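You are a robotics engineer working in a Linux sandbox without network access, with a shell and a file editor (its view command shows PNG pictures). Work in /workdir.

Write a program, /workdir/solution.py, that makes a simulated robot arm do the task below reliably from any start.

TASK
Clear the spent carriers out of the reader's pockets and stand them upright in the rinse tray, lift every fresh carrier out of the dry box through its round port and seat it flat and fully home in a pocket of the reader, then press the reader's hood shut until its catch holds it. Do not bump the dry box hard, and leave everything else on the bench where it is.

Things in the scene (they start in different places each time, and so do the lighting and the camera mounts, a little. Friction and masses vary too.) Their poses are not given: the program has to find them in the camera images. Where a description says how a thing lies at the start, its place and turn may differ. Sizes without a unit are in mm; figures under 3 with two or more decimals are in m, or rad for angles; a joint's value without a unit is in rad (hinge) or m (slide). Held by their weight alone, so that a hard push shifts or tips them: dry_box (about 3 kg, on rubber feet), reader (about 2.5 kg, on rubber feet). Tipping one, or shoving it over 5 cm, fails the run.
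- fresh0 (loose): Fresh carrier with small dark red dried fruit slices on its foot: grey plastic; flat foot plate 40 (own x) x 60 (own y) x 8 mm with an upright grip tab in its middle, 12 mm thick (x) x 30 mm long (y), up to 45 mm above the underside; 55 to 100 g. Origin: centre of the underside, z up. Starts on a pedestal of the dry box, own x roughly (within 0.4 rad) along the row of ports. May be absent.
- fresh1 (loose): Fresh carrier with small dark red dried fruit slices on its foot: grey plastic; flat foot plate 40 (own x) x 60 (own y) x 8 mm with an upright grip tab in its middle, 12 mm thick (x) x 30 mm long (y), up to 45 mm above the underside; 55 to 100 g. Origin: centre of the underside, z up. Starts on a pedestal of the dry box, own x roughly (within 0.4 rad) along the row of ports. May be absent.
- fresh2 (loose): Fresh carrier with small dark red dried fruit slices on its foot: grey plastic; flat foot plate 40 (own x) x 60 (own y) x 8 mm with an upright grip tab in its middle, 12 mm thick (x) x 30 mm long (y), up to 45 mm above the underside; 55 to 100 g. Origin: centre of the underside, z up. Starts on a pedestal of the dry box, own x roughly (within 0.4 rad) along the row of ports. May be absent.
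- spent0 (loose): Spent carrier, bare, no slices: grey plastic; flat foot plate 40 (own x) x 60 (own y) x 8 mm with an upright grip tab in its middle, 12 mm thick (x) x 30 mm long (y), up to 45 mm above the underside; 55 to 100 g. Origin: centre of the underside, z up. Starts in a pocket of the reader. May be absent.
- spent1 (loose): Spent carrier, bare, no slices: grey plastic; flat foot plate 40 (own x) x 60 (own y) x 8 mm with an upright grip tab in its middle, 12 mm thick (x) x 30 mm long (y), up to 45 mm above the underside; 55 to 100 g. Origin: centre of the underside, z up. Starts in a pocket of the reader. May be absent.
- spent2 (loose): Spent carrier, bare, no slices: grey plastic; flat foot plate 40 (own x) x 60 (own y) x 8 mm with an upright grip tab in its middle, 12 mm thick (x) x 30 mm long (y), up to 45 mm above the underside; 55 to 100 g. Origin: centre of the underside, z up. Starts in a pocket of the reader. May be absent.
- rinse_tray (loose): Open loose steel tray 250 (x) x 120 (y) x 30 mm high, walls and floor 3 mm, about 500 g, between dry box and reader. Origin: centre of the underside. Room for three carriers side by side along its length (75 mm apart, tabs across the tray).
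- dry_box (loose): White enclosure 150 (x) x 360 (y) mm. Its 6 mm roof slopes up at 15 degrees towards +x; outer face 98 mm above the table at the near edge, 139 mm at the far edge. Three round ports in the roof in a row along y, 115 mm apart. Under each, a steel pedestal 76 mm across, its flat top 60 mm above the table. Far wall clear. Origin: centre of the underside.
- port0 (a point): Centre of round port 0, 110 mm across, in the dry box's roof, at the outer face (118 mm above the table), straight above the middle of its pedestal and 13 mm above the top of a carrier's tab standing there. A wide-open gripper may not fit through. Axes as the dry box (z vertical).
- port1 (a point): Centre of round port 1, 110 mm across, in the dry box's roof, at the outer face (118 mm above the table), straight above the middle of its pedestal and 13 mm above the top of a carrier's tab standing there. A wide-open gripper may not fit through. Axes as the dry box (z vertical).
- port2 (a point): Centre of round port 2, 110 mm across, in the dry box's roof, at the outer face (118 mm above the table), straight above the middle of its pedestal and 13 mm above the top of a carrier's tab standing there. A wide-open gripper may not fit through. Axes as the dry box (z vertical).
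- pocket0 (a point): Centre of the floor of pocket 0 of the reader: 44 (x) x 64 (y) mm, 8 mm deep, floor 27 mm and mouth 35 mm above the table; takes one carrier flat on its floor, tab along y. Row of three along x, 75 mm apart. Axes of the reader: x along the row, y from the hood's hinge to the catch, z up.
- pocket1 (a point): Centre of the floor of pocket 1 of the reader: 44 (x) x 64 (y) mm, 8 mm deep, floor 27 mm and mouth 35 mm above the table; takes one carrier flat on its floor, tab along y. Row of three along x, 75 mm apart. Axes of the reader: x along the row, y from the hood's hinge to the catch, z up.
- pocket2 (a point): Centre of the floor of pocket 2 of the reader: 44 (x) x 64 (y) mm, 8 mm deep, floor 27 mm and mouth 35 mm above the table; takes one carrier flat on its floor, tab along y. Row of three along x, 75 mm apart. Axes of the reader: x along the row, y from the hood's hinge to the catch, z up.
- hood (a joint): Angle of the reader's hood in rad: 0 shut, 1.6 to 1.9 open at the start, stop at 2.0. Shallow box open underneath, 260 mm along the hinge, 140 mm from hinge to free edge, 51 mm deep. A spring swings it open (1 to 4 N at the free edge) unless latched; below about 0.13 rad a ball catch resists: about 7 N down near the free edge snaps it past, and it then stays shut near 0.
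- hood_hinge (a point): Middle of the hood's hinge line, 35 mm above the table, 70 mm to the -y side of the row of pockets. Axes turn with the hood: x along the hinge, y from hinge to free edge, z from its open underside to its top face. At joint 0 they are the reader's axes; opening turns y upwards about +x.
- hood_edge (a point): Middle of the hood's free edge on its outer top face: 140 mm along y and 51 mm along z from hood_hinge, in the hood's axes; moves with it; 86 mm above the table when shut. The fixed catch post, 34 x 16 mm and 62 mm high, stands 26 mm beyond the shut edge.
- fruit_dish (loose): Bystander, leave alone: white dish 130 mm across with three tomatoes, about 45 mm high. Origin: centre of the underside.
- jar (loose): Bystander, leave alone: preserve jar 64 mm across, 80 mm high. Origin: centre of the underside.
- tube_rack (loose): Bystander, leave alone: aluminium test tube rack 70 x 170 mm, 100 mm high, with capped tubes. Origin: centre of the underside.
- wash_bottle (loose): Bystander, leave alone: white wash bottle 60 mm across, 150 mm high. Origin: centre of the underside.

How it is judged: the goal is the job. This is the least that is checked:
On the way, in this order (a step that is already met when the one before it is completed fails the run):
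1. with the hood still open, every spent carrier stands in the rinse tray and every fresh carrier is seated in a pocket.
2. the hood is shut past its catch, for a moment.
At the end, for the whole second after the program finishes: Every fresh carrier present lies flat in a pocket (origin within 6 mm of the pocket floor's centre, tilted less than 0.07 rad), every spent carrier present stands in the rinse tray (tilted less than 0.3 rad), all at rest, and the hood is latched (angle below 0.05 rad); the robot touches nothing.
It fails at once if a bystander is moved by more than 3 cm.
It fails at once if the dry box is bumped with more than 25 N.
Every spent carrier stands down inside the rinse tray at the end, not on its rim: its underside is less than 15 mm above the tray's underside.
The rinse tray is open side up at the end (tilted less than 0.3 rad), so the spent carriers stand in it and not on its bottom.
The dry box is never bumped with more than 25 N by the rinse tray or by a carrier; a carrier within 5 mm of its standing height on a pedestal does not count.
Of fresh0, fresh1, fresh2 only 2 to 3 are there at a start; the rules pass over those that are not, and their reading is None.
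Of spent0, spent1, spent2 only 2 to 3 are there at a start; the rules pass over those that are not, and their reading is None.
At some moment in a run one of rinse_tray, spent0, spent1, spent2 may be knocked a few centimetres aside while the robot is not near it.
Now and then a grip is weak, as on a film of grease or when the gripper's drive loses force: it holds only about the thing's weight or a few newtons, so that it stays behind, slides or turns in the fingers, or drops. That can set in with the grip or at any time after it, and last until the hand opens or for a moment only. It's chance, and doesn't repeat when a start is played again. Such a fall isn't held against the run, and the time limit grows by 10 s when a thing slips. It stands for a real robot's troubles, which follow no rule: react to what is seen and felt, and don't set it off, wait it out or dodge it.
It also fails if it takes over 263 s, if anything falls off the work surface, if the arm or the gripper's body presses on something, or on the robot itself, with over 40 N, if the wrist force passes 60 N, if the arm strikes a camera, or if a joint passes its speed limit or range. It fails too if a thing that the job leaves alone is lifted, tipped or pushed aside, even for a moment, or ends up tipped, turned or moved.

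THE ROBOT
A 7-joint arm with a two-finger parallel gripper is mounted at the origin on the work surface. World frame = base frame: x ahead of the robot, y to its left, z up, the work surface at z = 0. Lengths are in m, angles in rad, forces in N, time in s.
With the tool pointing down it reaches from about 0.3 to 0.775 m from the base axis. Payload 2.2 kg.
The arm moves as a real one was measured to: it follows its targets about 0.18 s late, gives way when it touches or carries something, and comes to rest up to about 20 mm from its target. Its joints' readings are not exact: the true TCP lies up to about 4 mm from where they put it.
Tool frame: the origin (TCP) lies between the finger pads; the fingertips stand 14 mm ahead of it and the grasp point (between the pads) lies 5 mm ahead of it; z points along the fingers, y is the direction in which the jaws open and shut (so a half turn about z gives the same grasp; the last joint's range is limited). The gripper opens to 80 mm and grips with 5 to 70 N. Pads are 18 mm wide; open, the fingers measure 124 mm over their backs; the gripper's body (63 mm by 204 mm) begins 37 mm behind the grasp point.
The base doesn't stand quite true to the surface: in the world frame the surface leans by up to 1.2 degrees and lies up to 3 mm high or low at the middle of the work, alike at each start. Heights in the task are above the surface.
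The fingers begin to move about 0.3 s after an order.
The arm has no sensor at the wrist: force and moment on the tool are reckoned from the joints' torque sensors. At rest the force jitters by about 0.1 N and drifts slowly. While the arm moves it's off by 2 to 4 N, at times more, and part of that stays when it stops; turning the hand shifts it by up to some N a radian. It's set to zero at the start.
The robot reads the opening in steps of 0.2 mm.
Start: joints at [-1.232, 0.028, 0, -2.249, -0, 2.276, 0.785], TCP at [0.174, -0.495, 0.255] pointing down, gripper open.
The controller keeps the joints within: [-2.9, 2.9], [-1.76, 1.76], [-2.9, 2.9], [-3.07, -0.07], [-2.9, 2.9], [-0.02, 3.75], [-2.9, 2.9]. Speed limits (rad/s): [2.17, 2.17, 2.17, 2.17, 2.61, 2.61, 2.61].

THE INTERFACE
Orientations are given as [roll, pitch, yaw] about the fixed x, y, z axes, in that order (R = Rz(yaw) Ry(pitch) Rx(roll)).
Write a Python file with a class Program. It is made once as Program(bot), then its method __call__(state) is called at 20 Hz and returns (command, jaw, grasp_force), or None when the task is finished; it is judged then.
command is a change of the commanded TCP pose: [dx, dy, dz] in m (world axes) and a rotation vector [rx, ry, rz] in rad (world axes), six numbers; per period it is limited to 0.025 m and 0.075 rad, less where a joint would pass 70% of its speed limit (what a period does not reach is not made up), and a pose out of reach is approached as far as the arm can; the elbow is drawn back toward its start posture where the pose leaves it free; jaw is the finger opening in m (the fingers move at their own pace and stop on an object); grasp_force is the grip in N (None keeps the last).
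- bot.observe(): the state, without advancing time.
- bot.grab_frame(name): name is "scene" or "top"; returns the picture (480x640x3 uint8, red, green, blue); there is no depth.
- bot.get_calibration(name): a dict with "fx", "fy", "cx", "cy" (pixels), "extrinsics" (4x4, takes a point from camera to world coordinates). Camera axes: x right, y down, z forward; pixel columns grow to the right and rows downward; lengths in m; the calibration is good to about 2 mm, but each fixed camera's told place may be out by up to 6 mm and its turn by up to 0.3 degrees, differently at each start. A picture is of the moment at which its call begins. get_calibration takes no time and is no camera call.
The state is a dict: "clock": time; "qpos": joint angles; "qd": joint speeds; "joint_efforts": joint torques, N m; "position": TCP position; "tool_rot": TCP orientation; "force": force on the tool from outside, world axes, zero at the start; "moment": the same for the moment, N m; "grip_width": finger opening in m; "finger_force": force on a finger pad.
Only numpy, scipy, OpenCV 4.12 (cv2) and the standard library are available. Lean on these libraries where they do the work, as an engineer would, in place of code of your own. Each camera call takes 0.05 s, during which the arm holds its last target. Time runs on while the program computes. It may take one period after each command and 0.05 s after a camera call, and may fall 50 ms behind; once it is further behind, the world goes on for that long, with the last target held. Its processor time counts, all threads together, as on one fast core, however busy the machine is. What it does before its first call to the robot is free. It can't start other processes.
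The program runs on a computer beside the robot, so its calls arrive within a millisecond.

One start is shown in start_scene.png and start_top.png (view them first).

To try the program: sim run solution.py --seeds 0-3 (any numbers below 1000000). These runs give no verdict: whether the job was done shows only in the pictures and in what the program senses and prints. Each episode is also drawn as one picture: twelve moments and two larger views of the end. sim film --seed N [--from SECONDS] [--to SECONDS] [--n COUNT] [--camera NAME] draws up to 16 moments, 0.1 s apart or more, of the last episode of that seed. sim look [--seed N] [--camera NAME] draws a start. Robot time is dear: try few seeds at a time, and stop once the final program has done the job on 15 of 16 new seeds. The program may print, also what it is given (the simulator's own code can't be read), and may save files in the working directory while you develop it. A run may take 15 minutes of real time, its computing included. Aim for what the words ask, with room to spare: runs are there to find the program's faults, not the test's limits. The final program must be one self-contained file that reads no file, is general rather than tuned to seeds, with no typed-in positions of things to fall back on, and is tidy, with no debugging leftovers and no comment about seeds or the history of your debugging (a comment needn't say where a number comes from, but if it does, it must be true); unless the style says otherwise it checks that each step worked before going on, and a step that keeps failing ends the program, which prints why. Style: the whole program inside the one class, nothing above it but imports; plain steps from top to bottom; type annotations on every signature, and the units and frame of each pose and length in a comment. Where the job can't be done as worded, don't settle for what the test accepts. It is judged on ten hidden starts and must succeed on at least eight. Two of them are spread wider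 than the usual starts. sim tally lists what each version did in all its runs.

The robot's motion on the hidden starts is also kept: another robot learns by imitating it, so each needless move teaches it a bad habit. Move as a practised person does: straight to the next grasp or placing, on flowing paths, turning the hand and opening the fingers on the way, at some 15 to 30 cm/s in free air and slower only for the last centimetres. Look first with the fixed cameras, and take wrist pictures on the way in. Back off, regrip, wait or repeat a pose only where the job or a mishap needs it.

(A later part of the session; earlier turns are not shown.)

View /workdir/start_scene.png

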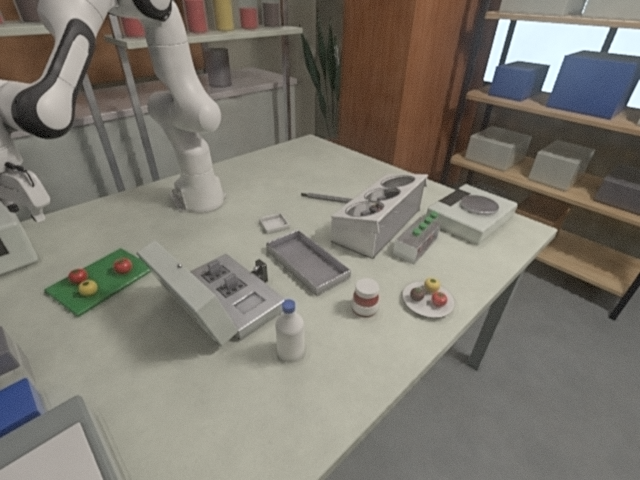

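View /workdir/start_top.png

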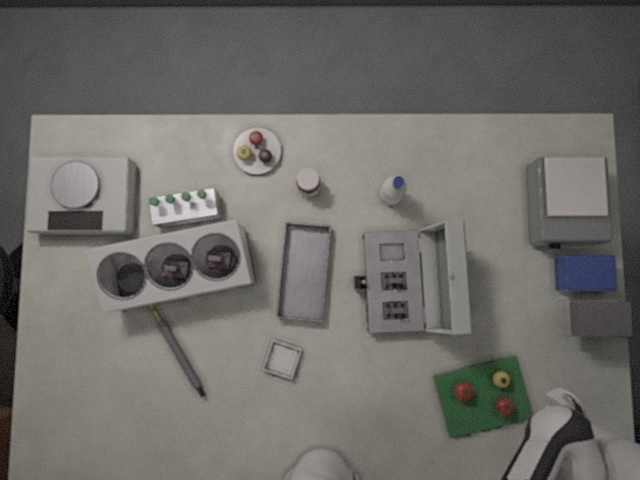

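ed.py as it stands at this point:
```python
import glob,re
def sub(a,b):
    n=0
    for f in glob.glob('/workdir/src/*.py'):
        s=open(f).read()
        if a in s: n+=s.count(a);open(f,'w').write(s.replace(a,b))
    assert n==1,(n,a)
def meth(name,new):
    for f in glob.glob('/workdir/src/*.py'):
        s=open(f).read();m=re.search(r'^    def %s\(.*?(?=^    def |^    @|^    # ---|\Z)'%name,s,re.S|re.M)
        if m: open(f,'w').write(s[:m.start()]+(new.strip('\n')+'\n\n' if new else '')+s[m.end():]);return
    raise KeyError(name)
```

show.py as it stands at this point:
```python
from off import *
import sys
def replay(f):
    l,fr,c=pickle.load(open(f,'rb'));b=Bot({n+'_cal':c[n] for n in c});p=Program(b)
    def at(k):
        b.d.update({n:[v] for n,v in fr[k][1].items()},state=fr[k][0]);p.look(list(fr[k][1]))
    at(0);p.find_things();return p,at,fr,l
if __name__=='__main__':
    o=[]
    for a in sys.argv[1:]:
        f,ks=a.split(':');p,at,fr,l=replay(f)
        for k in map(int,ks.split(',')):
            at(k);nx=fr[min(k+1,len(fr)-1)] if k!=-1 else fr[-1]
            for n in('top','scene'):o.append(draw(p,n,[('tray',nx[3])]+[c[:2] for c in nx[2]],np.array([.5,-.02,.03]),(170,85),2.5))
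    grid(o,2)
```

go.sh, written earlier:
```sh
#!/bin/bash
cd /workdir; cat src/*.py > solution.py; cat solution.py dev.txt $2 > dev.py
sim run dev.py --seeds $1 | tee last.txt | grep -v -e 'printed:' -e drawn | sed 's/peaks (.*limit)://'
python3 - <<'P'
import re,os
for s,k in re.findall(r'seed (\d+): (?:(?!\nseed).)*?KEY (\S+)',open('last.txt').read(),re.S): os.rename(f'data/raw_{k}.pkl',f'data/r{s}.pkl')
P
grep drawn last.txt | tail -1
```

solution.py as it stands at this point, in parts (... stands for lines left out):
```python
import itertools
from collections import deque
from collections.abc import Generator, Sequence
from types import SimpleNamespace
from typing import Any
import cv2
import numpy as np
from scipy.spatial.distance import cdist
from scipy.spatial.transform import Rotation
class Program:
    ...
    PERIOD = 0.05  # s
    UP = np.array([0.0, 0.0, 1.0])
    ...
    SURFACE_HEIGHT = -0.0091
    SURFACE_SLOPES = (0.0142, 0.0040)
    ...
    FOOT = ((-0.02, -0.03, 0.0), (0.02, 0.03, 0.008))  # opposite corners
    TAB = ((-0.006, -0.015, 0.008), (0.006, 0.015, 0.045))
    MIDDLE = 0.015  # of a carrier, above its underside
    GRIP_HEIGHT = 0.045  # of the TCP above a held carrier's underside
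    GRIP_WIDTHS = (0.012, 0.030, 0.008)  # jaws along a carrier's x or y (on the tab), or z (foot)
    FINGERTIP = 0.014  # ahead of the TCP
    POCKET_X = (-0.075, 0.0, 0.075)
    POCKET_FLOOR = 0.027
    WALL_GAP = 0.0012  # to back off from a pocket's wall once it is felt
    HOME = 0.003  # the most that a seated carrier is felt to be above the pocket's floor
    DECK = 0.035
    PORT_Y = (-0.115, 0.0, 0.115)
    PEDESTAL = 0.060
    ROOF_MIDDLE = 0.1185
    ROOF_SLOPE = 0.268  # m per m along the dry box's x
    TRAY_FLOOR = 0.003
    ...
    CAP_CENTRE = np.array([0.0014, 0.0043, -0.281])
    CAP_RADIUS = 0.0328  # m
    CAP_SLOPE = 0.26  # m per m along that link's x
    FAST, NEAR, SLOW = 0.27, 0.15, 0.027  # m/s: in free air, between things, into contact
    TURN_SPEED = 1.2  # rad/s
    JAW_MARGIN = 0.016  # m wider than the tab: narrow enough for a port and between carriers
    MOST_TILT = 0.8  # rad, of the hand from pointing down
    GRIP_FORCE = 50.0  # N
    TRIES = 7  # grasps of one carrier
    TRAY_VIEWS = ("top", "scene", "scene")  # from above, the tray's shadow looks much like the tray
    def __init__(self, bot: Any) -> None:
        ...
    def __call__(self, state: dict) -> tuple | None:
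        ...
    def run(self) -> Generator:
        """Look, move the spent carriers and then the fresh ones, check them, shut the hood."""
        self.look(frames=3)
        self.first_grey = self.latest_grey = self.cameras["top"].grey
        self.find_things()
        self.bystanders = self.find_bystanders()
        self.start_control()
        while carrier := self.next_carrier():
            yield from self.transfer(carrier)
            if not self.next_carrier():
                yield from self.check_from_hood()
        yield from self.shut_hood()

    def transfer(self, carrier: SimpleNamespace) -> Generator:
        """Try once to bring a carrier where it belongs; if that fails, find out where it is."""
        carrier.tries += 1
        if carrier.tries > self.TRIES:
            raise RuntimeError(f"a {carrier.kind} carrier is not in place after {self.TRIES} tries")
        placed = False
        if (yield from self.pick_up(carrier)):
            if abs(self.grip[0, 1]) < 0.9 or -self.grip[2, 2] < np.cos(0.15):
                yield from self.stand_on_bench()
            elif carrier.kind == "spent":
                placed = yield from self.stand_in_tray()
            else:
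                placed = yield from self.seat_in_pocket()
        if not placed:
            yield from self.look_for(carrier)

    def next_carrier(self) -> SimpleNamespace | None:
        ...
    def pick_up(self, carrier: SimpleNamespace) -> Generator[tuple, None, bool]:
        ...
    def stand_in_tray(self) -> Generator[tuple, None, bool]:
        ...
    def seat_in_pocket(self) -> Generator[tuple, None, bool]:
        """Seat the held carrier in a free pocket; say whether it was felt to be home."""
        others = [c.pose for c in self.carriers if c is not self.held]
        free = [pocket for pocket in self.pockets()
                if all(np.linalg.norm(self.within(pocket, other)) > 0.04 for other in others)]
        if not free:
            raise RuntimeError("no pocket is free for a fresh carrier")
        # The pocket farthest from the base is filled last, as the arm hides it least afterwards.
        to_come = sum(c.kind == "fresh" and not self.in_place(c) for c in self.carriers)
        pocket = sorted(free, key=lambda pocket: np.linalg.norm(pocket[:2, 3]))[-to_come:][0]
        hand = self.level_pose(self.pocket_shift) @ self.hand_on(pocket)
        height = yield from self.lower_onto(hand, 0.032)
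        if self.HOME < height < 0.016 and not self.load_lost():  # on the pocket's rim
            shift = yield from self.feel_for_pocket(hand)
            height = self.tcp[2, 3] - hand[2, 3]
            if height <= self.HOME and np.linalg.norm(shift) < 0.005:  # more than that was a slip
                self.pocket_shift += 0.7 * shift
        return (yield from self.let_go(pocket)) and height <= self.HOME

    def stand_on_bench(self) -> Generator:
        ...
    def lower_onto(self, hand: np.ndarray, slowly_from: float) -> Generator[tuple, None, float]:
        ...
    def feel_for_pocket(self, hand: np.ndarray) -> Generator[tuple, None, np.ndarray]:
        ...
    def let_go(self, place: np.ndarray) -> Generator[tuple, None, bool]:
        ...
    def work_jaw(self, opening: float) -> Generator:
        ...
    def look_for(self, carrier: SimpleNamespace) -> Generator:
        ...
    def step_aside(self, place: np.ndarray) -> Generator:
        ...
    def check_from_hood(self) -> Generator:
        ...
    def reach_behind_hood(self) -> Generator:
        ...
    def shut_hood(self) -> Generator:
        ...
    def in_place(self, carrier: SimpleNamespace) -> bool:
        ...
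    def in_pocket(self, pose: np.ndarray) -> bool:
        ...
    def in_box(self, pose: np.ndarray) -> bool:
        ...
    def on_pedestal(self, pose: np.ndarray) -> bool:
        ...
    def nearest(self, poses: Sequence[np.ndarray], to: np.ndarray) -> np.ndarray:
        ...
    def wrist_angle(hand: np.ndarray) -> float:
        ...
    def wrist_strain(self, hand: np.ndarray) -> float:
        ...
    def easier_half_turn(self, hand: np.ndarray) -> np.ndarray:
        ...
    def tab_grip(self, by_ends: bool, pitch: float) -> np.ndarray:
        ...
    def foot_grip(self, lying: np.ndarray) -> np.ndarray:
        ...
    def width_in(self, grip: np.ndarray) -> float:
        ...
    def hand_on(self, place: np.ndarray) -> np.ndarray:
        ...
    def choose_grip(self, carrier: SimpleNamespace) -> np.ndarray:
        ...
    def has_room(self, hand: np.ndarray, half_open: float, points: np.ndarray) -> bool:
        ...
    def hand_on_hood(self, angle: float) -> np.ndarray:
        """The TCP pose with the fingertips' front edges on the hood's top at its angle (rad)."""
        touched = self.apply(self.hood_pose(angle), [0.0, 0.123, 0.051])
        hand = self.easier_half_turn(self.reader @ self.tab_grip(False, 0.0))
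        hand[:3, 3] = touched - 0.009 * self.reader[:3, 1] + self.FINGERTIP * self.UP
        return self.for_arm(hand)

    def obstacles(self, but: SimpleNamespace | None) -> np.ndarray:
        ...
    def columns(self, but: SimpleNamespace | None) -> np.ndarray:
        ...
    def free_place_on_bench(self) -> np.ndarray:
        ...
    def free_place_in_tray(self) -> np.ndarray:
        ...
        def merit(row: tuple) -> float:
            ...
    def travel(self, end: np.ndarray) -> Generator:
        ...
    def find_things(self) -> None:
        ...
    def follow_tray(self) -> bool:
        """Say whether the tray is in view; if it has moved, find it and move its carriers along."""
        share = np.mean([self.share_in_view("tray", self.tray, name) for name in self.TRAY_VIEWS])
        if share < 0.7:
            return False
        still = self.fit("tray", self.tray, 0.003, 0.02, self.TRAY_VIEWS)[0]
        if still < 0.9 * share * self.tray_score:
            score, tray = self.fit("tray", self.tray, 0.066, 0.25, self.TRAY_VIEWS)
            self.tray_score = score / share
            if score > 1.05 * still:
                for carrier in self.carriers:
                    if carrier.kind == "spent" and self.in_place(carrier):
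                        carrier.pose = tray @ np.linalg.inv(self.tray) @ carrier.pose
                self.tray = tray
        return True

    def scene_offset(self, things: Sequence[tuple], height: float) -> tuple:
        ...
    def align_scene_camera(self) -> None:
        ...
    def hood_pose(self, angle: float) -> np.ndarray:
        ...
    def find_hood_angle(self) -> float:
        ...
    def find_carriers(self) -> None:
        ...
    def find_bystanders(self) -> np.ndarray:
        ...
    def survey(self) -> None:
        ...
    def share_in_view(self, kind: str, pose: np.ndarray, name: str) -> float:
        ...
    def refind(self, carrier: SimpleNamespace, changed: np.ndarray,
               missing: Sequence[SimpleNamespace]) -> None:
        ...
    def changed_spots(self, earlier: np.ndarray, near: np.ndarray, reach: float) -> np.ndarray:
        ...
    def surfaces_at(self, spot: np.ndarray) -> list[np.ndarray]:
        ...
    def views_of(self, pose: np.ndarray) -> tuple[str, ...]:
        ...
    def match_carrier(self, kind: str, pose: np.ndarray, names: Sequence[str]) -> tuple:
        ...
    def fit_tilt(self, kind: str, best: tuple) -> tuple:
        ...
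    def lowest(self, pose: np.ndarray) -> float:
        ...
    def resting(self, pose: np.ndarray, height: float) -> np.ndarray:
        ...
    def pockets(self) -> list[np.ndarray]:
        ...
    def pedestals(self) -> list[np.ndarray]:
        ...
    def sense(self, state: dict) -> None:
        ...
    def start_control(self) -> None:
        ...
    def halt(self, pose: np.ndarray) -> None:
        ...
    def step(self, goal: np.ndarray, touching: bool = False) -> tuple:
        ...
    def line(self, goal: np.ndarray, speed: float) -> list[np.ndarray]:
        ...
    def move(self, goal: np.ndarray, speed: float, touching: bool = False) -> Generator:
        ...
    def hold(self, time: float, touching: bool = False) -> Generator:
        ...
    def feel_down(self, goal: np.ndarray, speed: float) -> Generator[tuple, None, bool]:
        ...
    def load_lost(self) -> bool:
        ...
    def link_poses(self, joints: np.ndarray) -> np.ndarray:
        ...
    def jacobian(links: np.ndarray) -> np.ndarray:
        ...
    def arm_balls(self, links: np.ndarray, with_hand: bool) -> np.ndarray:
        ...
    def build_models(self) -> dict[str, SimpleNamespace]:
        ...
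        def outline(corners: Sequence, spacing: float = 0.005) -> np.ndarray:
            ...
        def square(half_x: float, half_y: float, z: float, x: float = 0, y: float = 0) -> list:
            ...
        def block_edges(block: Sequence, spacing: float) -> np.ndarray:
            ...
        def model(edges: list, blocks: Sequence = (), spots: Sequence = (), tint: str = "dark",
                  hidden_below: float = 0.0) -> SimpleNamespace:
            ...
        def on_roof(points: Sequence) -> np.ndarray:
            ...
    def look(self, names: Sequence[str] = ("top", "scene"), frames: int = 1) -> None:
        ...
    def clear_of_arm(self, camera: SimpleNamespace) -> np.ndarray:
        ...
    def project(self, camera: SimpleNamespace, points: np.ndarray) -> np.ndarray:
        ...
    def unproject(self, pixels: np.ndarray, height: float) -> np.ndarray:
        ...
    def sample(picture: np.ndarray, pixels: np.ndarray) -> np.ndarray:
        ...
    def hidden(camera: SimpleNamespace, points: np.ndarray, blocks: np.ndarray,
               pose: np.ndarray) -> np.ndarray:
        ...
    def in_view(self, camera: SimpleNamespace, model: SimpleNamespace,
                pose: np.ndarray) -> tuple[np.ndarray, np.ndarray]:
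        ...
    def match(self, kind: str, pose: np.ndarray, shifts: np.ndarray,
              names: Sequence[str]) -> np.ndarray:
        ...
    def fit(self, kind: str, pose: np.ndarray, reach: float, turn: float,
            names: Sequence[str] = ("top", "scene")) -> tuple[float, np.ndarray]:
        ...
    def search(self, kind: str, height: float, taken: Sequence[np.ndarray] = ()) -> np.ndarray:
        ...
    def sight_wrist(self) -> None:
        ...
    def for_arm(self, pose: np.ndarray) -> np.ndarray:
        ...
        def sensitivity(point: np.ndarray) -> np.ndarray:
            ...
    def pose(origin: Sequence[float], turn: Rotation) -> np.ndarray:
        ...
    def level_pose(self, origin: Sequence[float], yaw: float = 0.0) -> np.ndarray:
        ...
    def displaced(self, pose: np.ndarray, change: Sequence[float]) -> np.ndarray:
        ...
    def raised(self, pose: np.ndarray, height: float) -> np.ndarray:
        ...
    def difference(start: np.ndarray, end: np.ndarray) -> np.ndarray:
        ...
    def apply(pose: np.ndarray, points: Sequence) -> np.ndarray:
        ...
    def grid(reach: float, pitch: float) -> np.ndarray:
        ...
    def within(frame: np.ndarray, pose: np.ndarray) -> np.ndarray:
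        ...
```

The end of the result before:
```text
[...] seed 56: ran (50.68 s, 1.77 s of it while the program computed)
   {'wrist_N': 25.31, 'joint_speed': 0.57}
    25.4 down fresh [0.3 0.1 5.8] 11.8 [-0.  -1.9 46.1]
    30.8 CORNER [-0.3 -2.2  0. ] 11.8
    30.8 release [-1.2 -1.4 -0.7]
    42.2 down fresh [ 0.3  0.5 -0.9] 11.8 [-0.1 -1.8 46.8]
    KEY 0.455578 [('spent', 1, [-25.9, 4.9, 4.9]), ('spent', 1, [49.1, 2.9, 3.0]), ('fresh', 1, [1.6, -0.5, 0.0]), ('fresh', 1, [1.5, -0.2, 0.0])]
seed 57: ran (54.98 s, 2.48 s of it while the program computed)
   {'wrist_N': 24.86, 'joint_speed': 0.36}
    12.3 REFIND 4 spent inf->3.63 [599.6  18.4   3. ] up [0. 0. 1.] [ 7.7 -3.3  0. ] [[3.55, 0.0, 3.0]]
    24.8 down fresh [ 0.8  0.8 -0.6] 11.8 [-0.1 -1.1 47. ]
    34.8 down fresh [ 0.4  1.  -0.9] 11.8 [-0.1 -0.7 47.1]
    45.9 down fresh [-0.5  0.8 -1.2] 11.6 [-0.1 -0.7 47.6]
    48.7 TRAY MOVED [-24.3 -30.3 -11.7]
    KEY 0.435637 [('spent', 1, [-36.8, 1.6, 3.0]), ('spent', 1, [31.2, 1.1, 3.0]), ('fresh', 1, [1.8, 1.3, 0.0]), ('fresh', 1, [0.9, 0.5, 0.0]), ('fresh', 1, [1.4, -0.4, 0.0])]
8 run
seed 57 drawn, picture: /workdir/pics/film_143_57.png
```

```bash
cd /workdir && python3 - <<'P'
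from ed import *
meth('shut_hood','''
    def shut_hood(self) -> Generator:
        """Swing the hood down with the fingertips, press it past the catch, see that it stays."""
        pressed = self.hand_on_hood(0.0)
        for force in (22.0, 28.0, 34.0):  # N, the most to press with
            for angle in np.arange(self.hood_angle, 0.2, -0.055):
                yield from self.move(self.hand_on_hood(angle), self.NEAR)
            unloaded = np.median(self.lift_forces)
            for pose in self.line(self.raised(pressed, -0.05), 0.04):
                load = self.state["force"][2] - unloaded
                if load > force or (load > force - 12 and self.tcp[2, 3] < pressed[2, 3] + 0.002):
                    break
                yield self.step(pose, touching=True)
            self.halt(self.smoothed[-1])
            yield from self.move(self.raised(pressed, 0.01), 0.1, touching=True)
            yield from self.move(self.raised(pressed, 0.028), 0.1)  # a loose hood cannot get past
            yield from self.hold(0.6)
            self.look()
            self.hood_angle = self.find_hood_angle()
            if self.hood_angle < 0.07:
                return
            if self.hood_angle > 0.5:
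                yield from self.reach_behind_hood()
        raise RuntimeError("the hood's catch does not hold")
''')
P
cat > wig.txt <<'E'

Dev=Program
class Program(Dev):
    def seat_in_pocket(s):
        s.pocket_shift=np.zeros(3);return (yield from super().seat_in_pocket())
    def lower_onto(s,h,a):
        s.H=h;r=yield from super().lower_onto(h,a)
        z=[l for l in s.log[-40:] if l['p'][2]>h[2,3]+.008][-1];s.entry=(z['p']-h[:3,3])@s.reader[:3,:3];return r
    def let_go(s,p):
        if s.held.kind=='fresh' and s.tcp[2,3]-s.H[2,3]<.003:
            g=s.raised(s.goal,.003);yield from s.move(g,.02);yield from s.hold(.4);o=[]
            for ax in s.reader[:3,:2].T:
                for sg in(1,-1):
                    s.push=3*sg*ax
                    yield from s.move(s.level_pose(.007*sg*ax)@g,.03,True);yield from s.hold(.7,True)
                    f=np.linalg.inv(s.grip)[:3,3];o.append((s.apply(s.tcp,f)-s.apply(s.H,f))@ax)
                s.push=np.zeros(3);yield from s.move(s.level_pose(.002*ax)@g,.03,True);yield from s.hold(.3,True)
            o=np.reshape(o,(2,2));s.P('CENTRE',mm(o.mean(1)),'span',mm(o[:,0]-o[:,1]),'entry',mm(s.entry[:2]),'ryaw %.2f'%np.arctan2(s.reader[1,0],s.reader[0,0]),s.held.pose[:2,3])
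        return (yield from super().let_go(p))
    def shut_hood(s):
        return;yield
E
./go.sh 5 hood.txt; ./go.sh 58-63 wig.txt | grep -e CENTRE -e CORNER -e seed -e WEAK -e Stop
```

```text
seed 5: ran (11.37 s, 1.12 s of it while the program computed)
   {'wrist_N': 26.07, 'joint_speed': 0.4}
    0.1 hood 1.84
    7.5 hood 0.18
    9.9 hood 0.0
    KEY 0.434169 [('spent', 0, [-301.9, -51.6, 27.0]), ('spent', 0, [-215.2, -173.7, 27.0]), ('fresh', 0, [-21.4, 602.1, 33.0]), ('fresh', 0, [-36.8, 495.3, 33.0])]
1 run
seed 5 drawn, picture: /workdir/pics/film_144_5.png
seed 58: ran (80.88 s, 2.17 s of it while the program computed)
    6.4 WEAK 7.6 0.012031 [ 0.42  -0.181  0.081]
    26.6 WEAK 5.0 0.012031 [0.418 0.266 0.106]
    43.8 CENTRE [1.1 0.3] span [4.4 4.8] entry [-0.8  0.1] ryaw -0.11 [0.421 0.26 ]
    59.6 CENTRE [0.7 1. ] span [5.  5.1] entry [-0.4  0.8] ryaw -0.11 [0.421 0.384]
    76.4 CENTRE [0.1 1.7] span [4.2 4.9] entry [-0.3  0.8] ryaw -0.11 [0.418 0.485]
seed 59: ran (53.25 s, 1.8 s of it while the program computed)
    32.8 CENTRE [ 1.4 -0.8] span [4.4 4.8] entry [-0.   0.3] ryaw 0.11 [0.431 0.087]
    38.0 WEAK 17.6 0.011803999999999999 [0.368 0.305 0.105]
    48.9 CENTRE [ 0.2 -0.2] span [3.9 4.8] entry [0.8 0.7] ryaw 0.11 [0.367 0.302]
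seed 60: ran (70.15 s, 2.55 s of it while the program computed)
    20.6 WEAK 9.0 0.012031 [0.495 0.223 0.109]
    30.2 CORNER [0.1 0.1 0. ] 11.6
    47.9 CENTRE [-0.3  0.5] span [4.3 5.1] entry [0. 0.] ryaw 0.04 [0.464 0.324]
    65.8 CENTRE [-0.7  0.1] span [4.  5.1] entry [-0.5 -1.1] ryaw 0.04 [0.424 0.437]
seed 61: ran (85.02 s, 2.42 s of it while the program computed)
    6.0 WEAK 11.9 0.011803999999999999 [ 0.368 -0.314  0.073]
    45.7 CENTRE [0.7 1. ] span [4.3 4.9] entry [0.1 0.4] ryaw -0.22 [0.45  0.268]
    62.6 CENTRE [0.2 0.3] span [4.2 5.2] entry [0.2 0.9] ryaw -0.22 [0.437 0.385]
    80.5 CENTRE [-0.5  0.7] span [4.4 5.2] entry [-0.2 -0.5] ryaw -0.22 [0.445 0.503]
seed 62: ran (65.24 s, 1.69 s of it while the program computed)
    29.8 CENTRE [ 1.4 -0.9] span [4.7 5. ] entry [-0.4  0. ] ryaw -0.01 [0.425 0.126]
    44.9 CENTRE [1.  0.8] span [5.8 5. ] entry [0.1 0.2] ryaw -0.01 [0.482 0.229]
    60.9 CENTRE [0.5 1. ] span [5.  5.5] entry [-0.5  0.7] ryaw -0.01 [0.535 0.328]
seed 63: ran (84.34 s, 1.99 s of it while the program computed)
    38.1 CENTRE [-0.2 -0.1] span [4.  4.8] entry [0.2 0.9] ryaw 0.47 [0.496 0.302]
    54.5 CENTRE [0.4 0.3] span [4.2 5.1] entry [0.1 0.7] ryaw 0.47 [0.477 0.41 ]
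    60.2 WEAK 5.8 0.012031 [0.457 0.544 0.108]
    79.9 CENTRE [-0.1  0.6] span [4.2 5. ] entry [0.3 0.1] ryaw 0.47 [0.449 0.535]
seed 63 drawn, picture: /workdir/pics/film_150_63.png
```

```bash
cd /workdir && python3 - <<'P'
from show import *
import glob
R=[]
for s in range(10,64):
    try:p,at,fr,l=replay(f'data/r{s}.pkl')
    except Exception as e: continue
    P=np.array([x['position'] for x in l]);q=np.array([x['qpos'] for x in l]);r=np.hypot(P[:,0],P[:,1])
    y=lambda T:np.arctan2(T[1,0],T[0,0])
    R.append([s,*p.reader[:2,3],y(p.reader),*p.box[:2,3],y(p.box),*p.tray[:2,3],y(p.tray),r.min(),r.max(),q[:,3].max(),q[:,3].min(),q[:,6].min(),q[:,6].max()])
R=np.array(R);print(np.round(R,2));print(R.min(0),R.max(0))
P
```

```text
[[10.    0.44 -0.3  -0.06  0.44  0.32  0.31  0.51  0.05  0.3   0.38  0.66 -1.79 -2.85 -1.64  0.79]
 [11.    0.49 -0.22  0.08  0.45  0.24  0.03  0.64  0.01  0.52  0.43  0.69 -1.66 -2.66 -1.56  0.79]
 [12.    0.55 -0.2  -0.01  0.41  0.42 -0.14  0.62  0.06  0.37  0.43  0.67 -1.72 -2.64 -1.43  0.79]
 [13.    0.5  -0.26 -0.3   0.52  0.35  0.28  0.5   0.04  0.1   0.43  0.67 -1.76 -2.65 -1.33  0.79]
 [14.    0.41 -0.31  0.16  0.5   0.33  0.43  0.56 -0.03  0.2   0.42  0.67 -1.74 -2.68 -1.86  0.79]
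 [15.    0.44 -0.26  0.12  0.46  0.32 -0.04  0.55  0.    0.22  0.41  0.65 -1.83 -2.66 -1.72  0.79]
 [16.    0.42 -0.39  0.06  0.47  0.33  0.17  0.54 -0.14 -1.36  0.39  0.72 -1.44 -2.78 -1.92  0.79]
 [17.    0.47 -0.38 -0.47  0.4   0.29  0.15  0.43 -0.11 -0.73  0.39  0.69 -1.65 -2.8  -1.33  0.79]
 [20.    0.48 -0.24  0.09  0.56  0.24 -0.24  0.53 -0.05 -0.04  0.46  0.69 -1.66 -2.56 -1.61  0.79]
 [21.    0.47 -0.16  0.28  0.55  0.4   0.27  0.44  0.08 -0.15  0.38  0.72 -1.48 -2.77 -1.91  0.79]
 [22.    0.43 -0.36  0.11  0.52  0.2  -0.02  0.62 -0.12  0.36  0.39  0.61 -1.99 -2.73 -2.03  0.79]
 [23.    0.44 -0.32 -0.63  0.56  0.21  0.14  0.63 -0.14 -1.38  0.4   0.63 -1.94 -2.7  -2.12  0.93]
 [24.    0.54 -0.29 -0.22  0.39  0.19  0.22  0.61 -0.03  1.4   0.41  0.71 -1.43 -2.75 -2.15  0.79]
 [25.    0.45 -0.29  0.42  0.53  0.26 -0.36  0.53 -0.06 -0.51  0.47  0.71 -1.53 -2.51 -1.96  0.79]
 [26.    0.47 -0.31 -0.02  0.44  0.37  0.01  0.5  -0.02 -1.15  0.42  0.7  -1.6  -2.71 -1.62  0.79]
 [27.    0.5  -0.37 -0.07  0.46  0.16 -0.3   0.62 -0.14 -0.05  0.41  0.75 -1.31 -2.71 -1.6   0.79]
 [28.    0.45 -0.27  0.4   0.41  0.34  0.05  0.63  0.    1.13  0.43  0.7  -1.61 -2.69 -1.93  0.79]
 [29.    0.49 -0.23 -0.16  0.43  0.39  0.16  0.6   0.04  1.58  0.45  0.66 -1.83 -2.58 -2.12  0.81]
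 [30.    0.51 -0.34 -0.35  0.48  0.36  0.18  0.45 -0.03 -1.57  0.41  0.7  -1.45 -2.66 -1.38  0.8 ]
 [31.    0.48 -0.32  0.13  0.43  0.28 -0.12  0.64  0.02 -0.61  0.41  0.72 -1.49 -2.71 -1.8   0.79]
 [32.    0.53 -0.24  0.46  0.43  0.39  0.18  0.56  0.05 -0.63  0.44  0.75 -1.3  -2.62 -1.96  0.79]
 [33.    0.46 -0.26  0.09  0.42  0.4   0.12  0.44  0.01  0.89  0.38  0.66 -1.8  -2.8  -1.83  0.79]
 [34.    0.41 -0.33  0.15  0.58  0.23  0.13  0.43 -0.06 -0.46  0.4   0.64 -1.91 -2.73 -1.65  0.79]
 [35.    0.44 -0.32  0.15  0.52  0.38  0.16  0.5  -0.06  1.37  0.41  0.65 -1.84 -2.69 -2.06  0.81]
 [36.    0.46 -0.27  0.11  0.4   0.35  0.07  0.44  0.01  1.53  0.39  0.53 -2.25 -2.76 -1.52  0.93]
 [37.    0.45 -0.33 -0.41  0.57  0.2  -0.5   0.51 -0.11  0.11  0.41  0.69 -1.65 -2.66 -1.36  0.79]
 [38.    0.52 -0.31  0.29  0.51  0.17  0.05  0.5  -0.11  0.    0.41  0.66 -1.77 -2.66 -1.86  0.79]
 [39.    0.48 -0.37 -0.47  0.55  0.27  0.01  0.44 -0.12 -0.2   0.38  0.69 -1.46 -2.79 -2.2   0.79]
 [40.    0.43 -0.24 -0.34  0.45  0.34 -0.06  0.56  0.05 -0.13  0.41  0.58 -2.12 -2.68 -1.35  0.79]
 [41.    0.45 -0.3  -0.43  0.46  0.25 -0.28  0.6  -0.01  0.89  0.38  0.65 -1.83 -2.78 -2.08  0.79]
 [42.    0.39 -0.35  0.25  0.43  0.33  0.19  0.44 -0.04  1.03  0.38  0.56 -2.17 -2.8  -2.04  0.79]
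 [43.    0.52 -0.34 -0.33  0.51  0.27  0.26  0.57 -0.11 -0.5   0.41  0.7  -1.59 -2.66 -1.35  0.79]
 [44.    0.5  -0.21 -0.23  0.49  0.38  0.04  0.64  0.05 -1.29  0.4   0.66 -1.8  -2.74 -0.94  0.79]
 [45.    0.53 -0.27 -0.13  0.51  0.36  0.02  0.54 -0.04  0.31  0.4   0.7  -1.62 -2.73 -1.43  0.79]
 [46.    0.51 -0.25  0.3   0.51  0.27  0.16  0.52 -0.02 -0.16  0.34  0.71 -1.52 -2.91 -1.79  0.79]
 [47.    0.46 -0.32 -0.35  0.54  0.41  0.32  0.55  0.02 -0.58  0.32  0.71 -1.53 -2.97 -1.42  0.79]
 [48.    0.46 -0.33 -0.43  0.47  0.38 -0.17  0.51 -0.06  1.13  0.32  0.64 -1.88 -2.97 -2.13  0.79]
 [50.    0.42 -0.3   0.05  0.42  0.34 -0.05  0.61 -0.01  0.48  0.42  0.69 -1.66 -2.7  -1.74  0.79]
 [51.    0.45 -0.27  0.26  0.51  0.37  0.15  0.43  0.03 -0.96  0.4   0.69 -1.65 -2.73 -1.85  0.79]
 [52.    0.45 -0.33 -0.58  0.61  0.19 -0.31  0.45 -0.1   0.17  0.42  0.72 -1.53 -2.65 -1.21  0.79]
 [53.    0.45 -0.36 -0.2   0.55  0.32  0.39  0.51  0.   -1.02  0.44  0.69 -1.65 -2.6  -1.56  0.79]
 [54.    0.46 -0.31 -0.5   0.54  0.2  -0.15  0.66 -0.04  0.9   0.47  0.69 -1.65 -2.5  -1.8   0.79]
 [55.    0.54 -0.19 -0.01  0.44  0.32  0.07  0.57  0.03 -0.18  0.46  0.67 -1.76 -2.52 -1.42  0.79]
 [56.    0.53 -0.35 -0.36  0.44  0.3   0.33  0.47 -0.06 -1.55  0.45  0.71 -1.53 -2.6  -1.32  0.79]
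 [57.    0.58 -0.25 -0.18  0.5   0.37  0.23  0.63 -0.   -0.6   0.5   0.71 -1.55 -2.46 -1.33  0.79]
 [58.    0.49 -0.19 -0.11  0.41  0.38 -0.03  0.65  0.02 -0.92  0.4   0.69 -1.62 -2.72 -1.4   0.79]
 [59.    0.39 -0.3   0.11  0.41  0.2   0.29  0.63  0.05 -1.19  0.38  0.65 -1.82 -2.85 -1.81  0.79]
 [60.    0.49 -0.36  0.04  0.46  0.33  0.31  0.6  -0.11  0.19  0.41  0.74 -1.32 -2.66 -1.72  0.79]
 [61.    0.44 -0.33 -0.22  0.45  0.38  0.04  0.47 -0.06  1.36  0.39  0.67 -1.78 -2.79 -2.05  0.85]
 [62.    0.44 -0.24 -0.01  0.48  0.23 -0.46  0.6  -0.06 -0.83  0.4   0.65 -1.8  -2.73 -1.59  0.79]
 [63.    0.57 -0.22  0.47  0.48  0.42  0.22  0.59  0.05  0.28  0.41  0.76 -1.22 -2.65 -1.84  0.79]]
[10.     0.386 -0.388 -0.633  0.392  0.163 -0.496  0.431 -0.14  -1.571  0.317  0.535 -2.253 -2.972 -2.203  0.785] [63.     0.578 -0.157  0.473  0.609  0.42   0.435  0.66   0.085  1.579  0.497  0.758 -1.221 -2.458 -0.938  0.931]
```

```bash
cd /workdir && python3 - <<'P'
from ed import *
sub('''        touched = self.apply(self.hood_pose(angle), [0.0, 0.123, 0.051])
''','''        # A hood at the end of the arm's reach is touched nearer to the base than its middle.
        farthest = self.apply(self.hood_pose(1.9), [0.0, 0.123, 0.09])[:2]  # m
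        inwards = np.clip(2 * (np.linalg.norm(farthest) - 0.71), 0.0, 0.09)  # m
        along_hinge = -np.copysign(inwards, farthest @ self.reader[:2, 0])
        touched = self.apply(self.hood_pose(angle), [along_hinge, 0.123, 0.051])
''')
sub('''        if not placed:
''','''        if not placed:
            print(f"A {carrier.kind} carrier did not get to its place; looking for it.")
''')
sub('''            shift = yield from self.feel_for_pocket(hand)
''','''            print("A fresh carrier stopped short of the pocket's floor; feeling for the walls.")
            shift = yield from self.feel_for_pocket(hand)
''')
sub('''            if score > 1.05 * still:
''','''            if score > 1.05 * still:
                print(f"The tray has moved by {np.linalg.norm(self.within(self.tray, tray)):.3f} m.")
''')
sub('''        yield from self.shut_hood()
''','''        yield from self.shut_hood()
        print(f"Done: {len(self.carriers)} carriers are in place and the hood is latched.")
''')
sub('"The tray has moved by {np','"The tray has moved {np')
P
cat src/*.py > solution.py; awk 'length>100{print FNR": "length": "$0}' solution.py; python3 -m pyflakes solution.py; python3 - <<'P'
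import ast
t=ast.parse(open('/workdir/solution.py').read());s=open('/workdir/solution.py').read()
for n in ast.walk(t):
    if isinstance(n,ast.FunctionDef):
        if n.returns is None or any(a.annotation is None and a.arg!='self' for a in n.args.args):print('ann',n.name)
        if s.count(n.name)<2:print('unused',n.name)
import re
for c in set(re.findall(r'^    ([A-Z_]+) =',s,re.M)):
    if 'self.'+c not in s:print(c)
P
sim run solution.py --seeds 100-107
```

```text
unused __init__
unused __call__
seed 100: ran (64.24 s, 2.29 s of it while the program computed)
  peaks (forces smoothed over 0.04 s; joint_speed as a share of its limit): {'wrist_N': 27.73, 'joint_speed': 0.43}
  printed:
    A fresh carrier stopped short of the pocket's floor; feeling for the walls.
    Done: 6 carriers are in place and the hood is latched.
seed 101: ran (45.0 s, 2.55 s of it while the program computed)
  peaks (forces smoothed over 0.04 s; joint_speed as a share of its limit): {'wrist_N': 26.44, 'joint_speed': 0.53}
  printed:
    The tray has moved 0.027 m.
    Done: 4 carriers are in place and the hood is latched.
seed 102: ran (53.18 s, 3.12 s of it while the program computed)
  peaks (forces smoothed over 0.04 s; joint_speed as a share of its limit): {'wrist_N': 27.73, 'joint_speed': 0.39}
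  printed:
    Done: 5 carriers are in place and the hood is latched.
seed 103: ran (66.46 s, 2.01 s of it while the program computed)
  peaks (forces smoothed over 0.04 s; joint_speed as a share of its limit): {'wrist_N': 26.37, 'joint_speed': 0.39}
  printed:
    A fresh carrier stopped short of the pocket's floor; feeling for the walls.
    Done: 6 carriers are in place and the hood is latched.
seed 104: ran (51.39 s, 2.34 s of it while the program computed)
  peaks (forces smoothed over 0.04 s; joint_speed as a share of its limit): {'wrist_N': 27.26, 'joint_speed': 0.44}
  printed:
    The tray has moved 0.026 m.
    Done: 5 carriers are in place and the hood is latched.
seed 105: ran (41.68 s, 2.23 s of it while the program computed)
  peaks (forces smoothed over 0.04 s; joint_speed as a share of its limit): {'wrist_N': 26.77, 'joint_speed': 0.34}
  printed:
    Done: 4 carriers are in place and the hood is latched.
seed 106: ran (56.9 s, 2.65 s of it while the program computed)
  peaks (forces smoothed over 0.04 s; joint_speed as a share of its limit): {'wrist_N': 26.13, 'joint_speed': 0.65}
  printed:
    A fresh carrier stopped short of the pocket's floor; feeling for the walls.
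    A fresh carrier did not get to its place; looking for it.
    The tray has moved 0.036 m.
    Done: 4 carriers are in place and the hood is latched.
seed 107: ran (53.7 s, 1.6 s of it while the program computed)
  peaks (forces smoothed over 0.04 s; joint_speed as a share of its limit): {'wrist_N': 28.1, 'joint_speed': 0.41}
  printed:
    A fresh carrier stopped short of the pocket's floor; feeling for the walls.
    Done: 5 carriers are in place and the hood is latched.
seed 100 drawn, picture: /workdir/pics/film_158_100.png
seed 101 drawn, picture: /workdir/pics/film_158_101.png
seed 102 drawn, picture: /workdir/pics/film_158_102.png
seed 103 drawn, picture: /workdir/pics/film_158_103.png
seed 104 drawn, picture: /workdir/pics/film_158_104.png
seed 105 drawn, picture: /workdir/pics/film_158_105.png
seed 106 drawn, picture: /workdir/pics/film_158_106.png
seed 107 drawn, picture: /workdir/pics/film_158_107.png
8 run
```

View /workdir/pics/film_158_106.png

```bash
cd /workdir && cat > chk.py <<'E'
import subprocess,sys,cv2,numpy as np
rows=[]
for a in sys.argv[1:]:
    s,T=a.split(':');T=float(T);r=[]
    for cam,t,box in(('top',0,(.08,.33,.92,.8)),('top',T-5.2,(.08,.33,.92,.8)),('scene',T-5.2,(.1,.4,.5,.78)),('scene',T,(.1,.4,.5,.78))):
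        o=subprocess.run(f'sim film --seed {s} --from {t} --to {t+.1} --n 1 --camera {cam}',shell=True,capture_output=True,text=True).stdout
        im=cv2.imread(o.split()[-1]);h,w=im.shape[:2]
        c=im[int(box[1]*h):int(box[3]*h),int(box[0]*w):int(box[2]*w)];r.append(cv2.resize(c,(int(c.shape[1]*260/c.shape[0]),260),interpolation=cv2.INTER_CUBIC))
    rows.append(np.hstack(r))
print(im.shape);cv2.imwrite('z.png',np.vstack(rows))
E
python3 chk.py 100:64.2 101:45 102:53.1 103:66.4; cp z.png z1.png;python3 chk.py 104:51.3 105:41.6 106:56.9 107:53.7
```

View /workdir/z1.png

View /workdir/z.png

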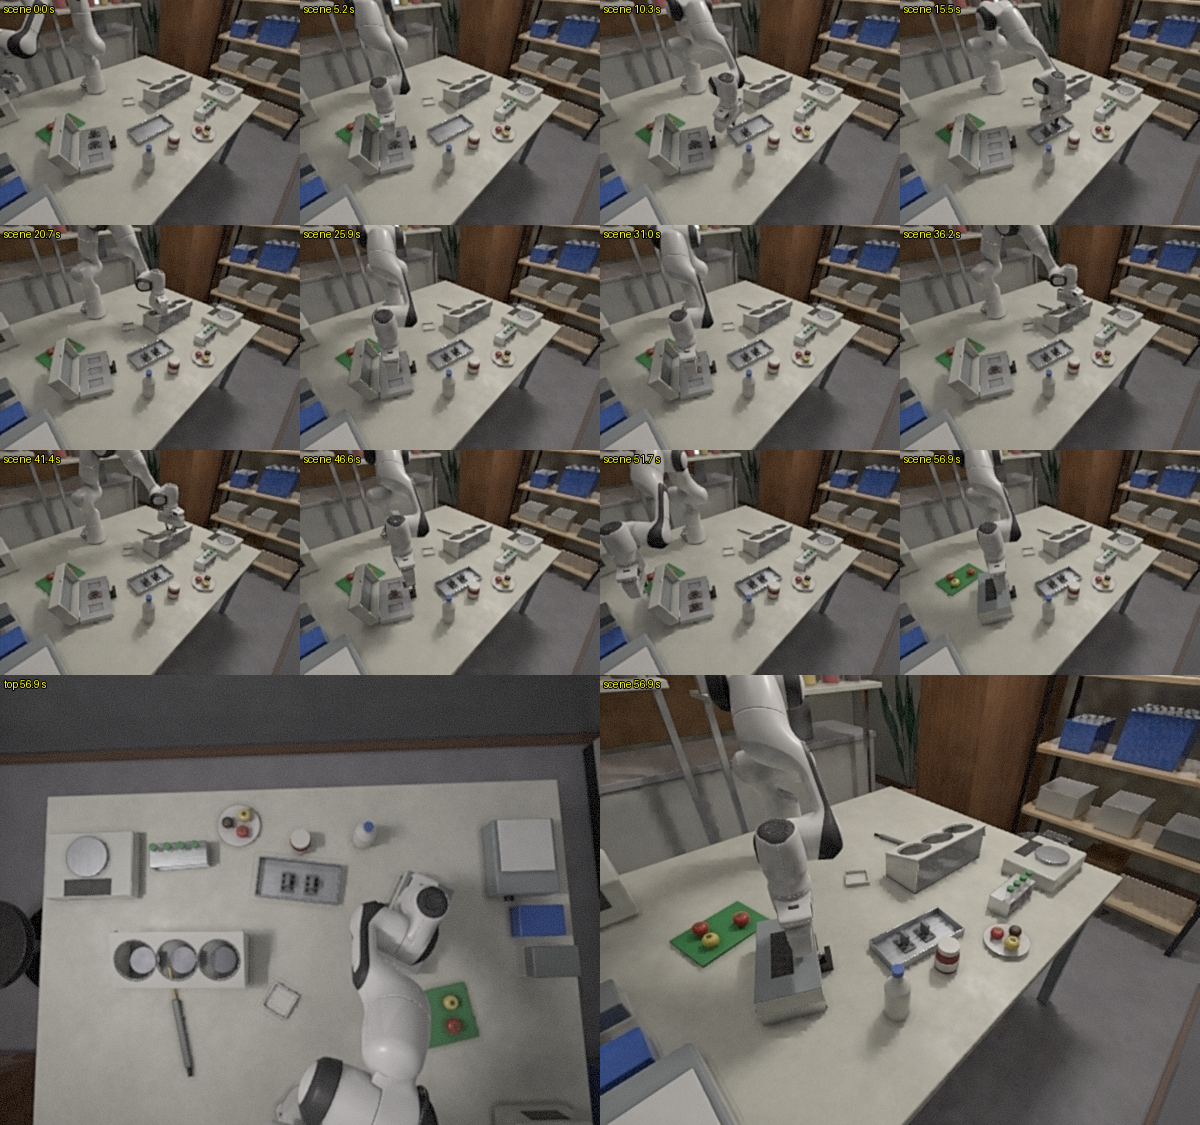

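```text
(450, 1200, 3)
(450, 1200, 3)
```

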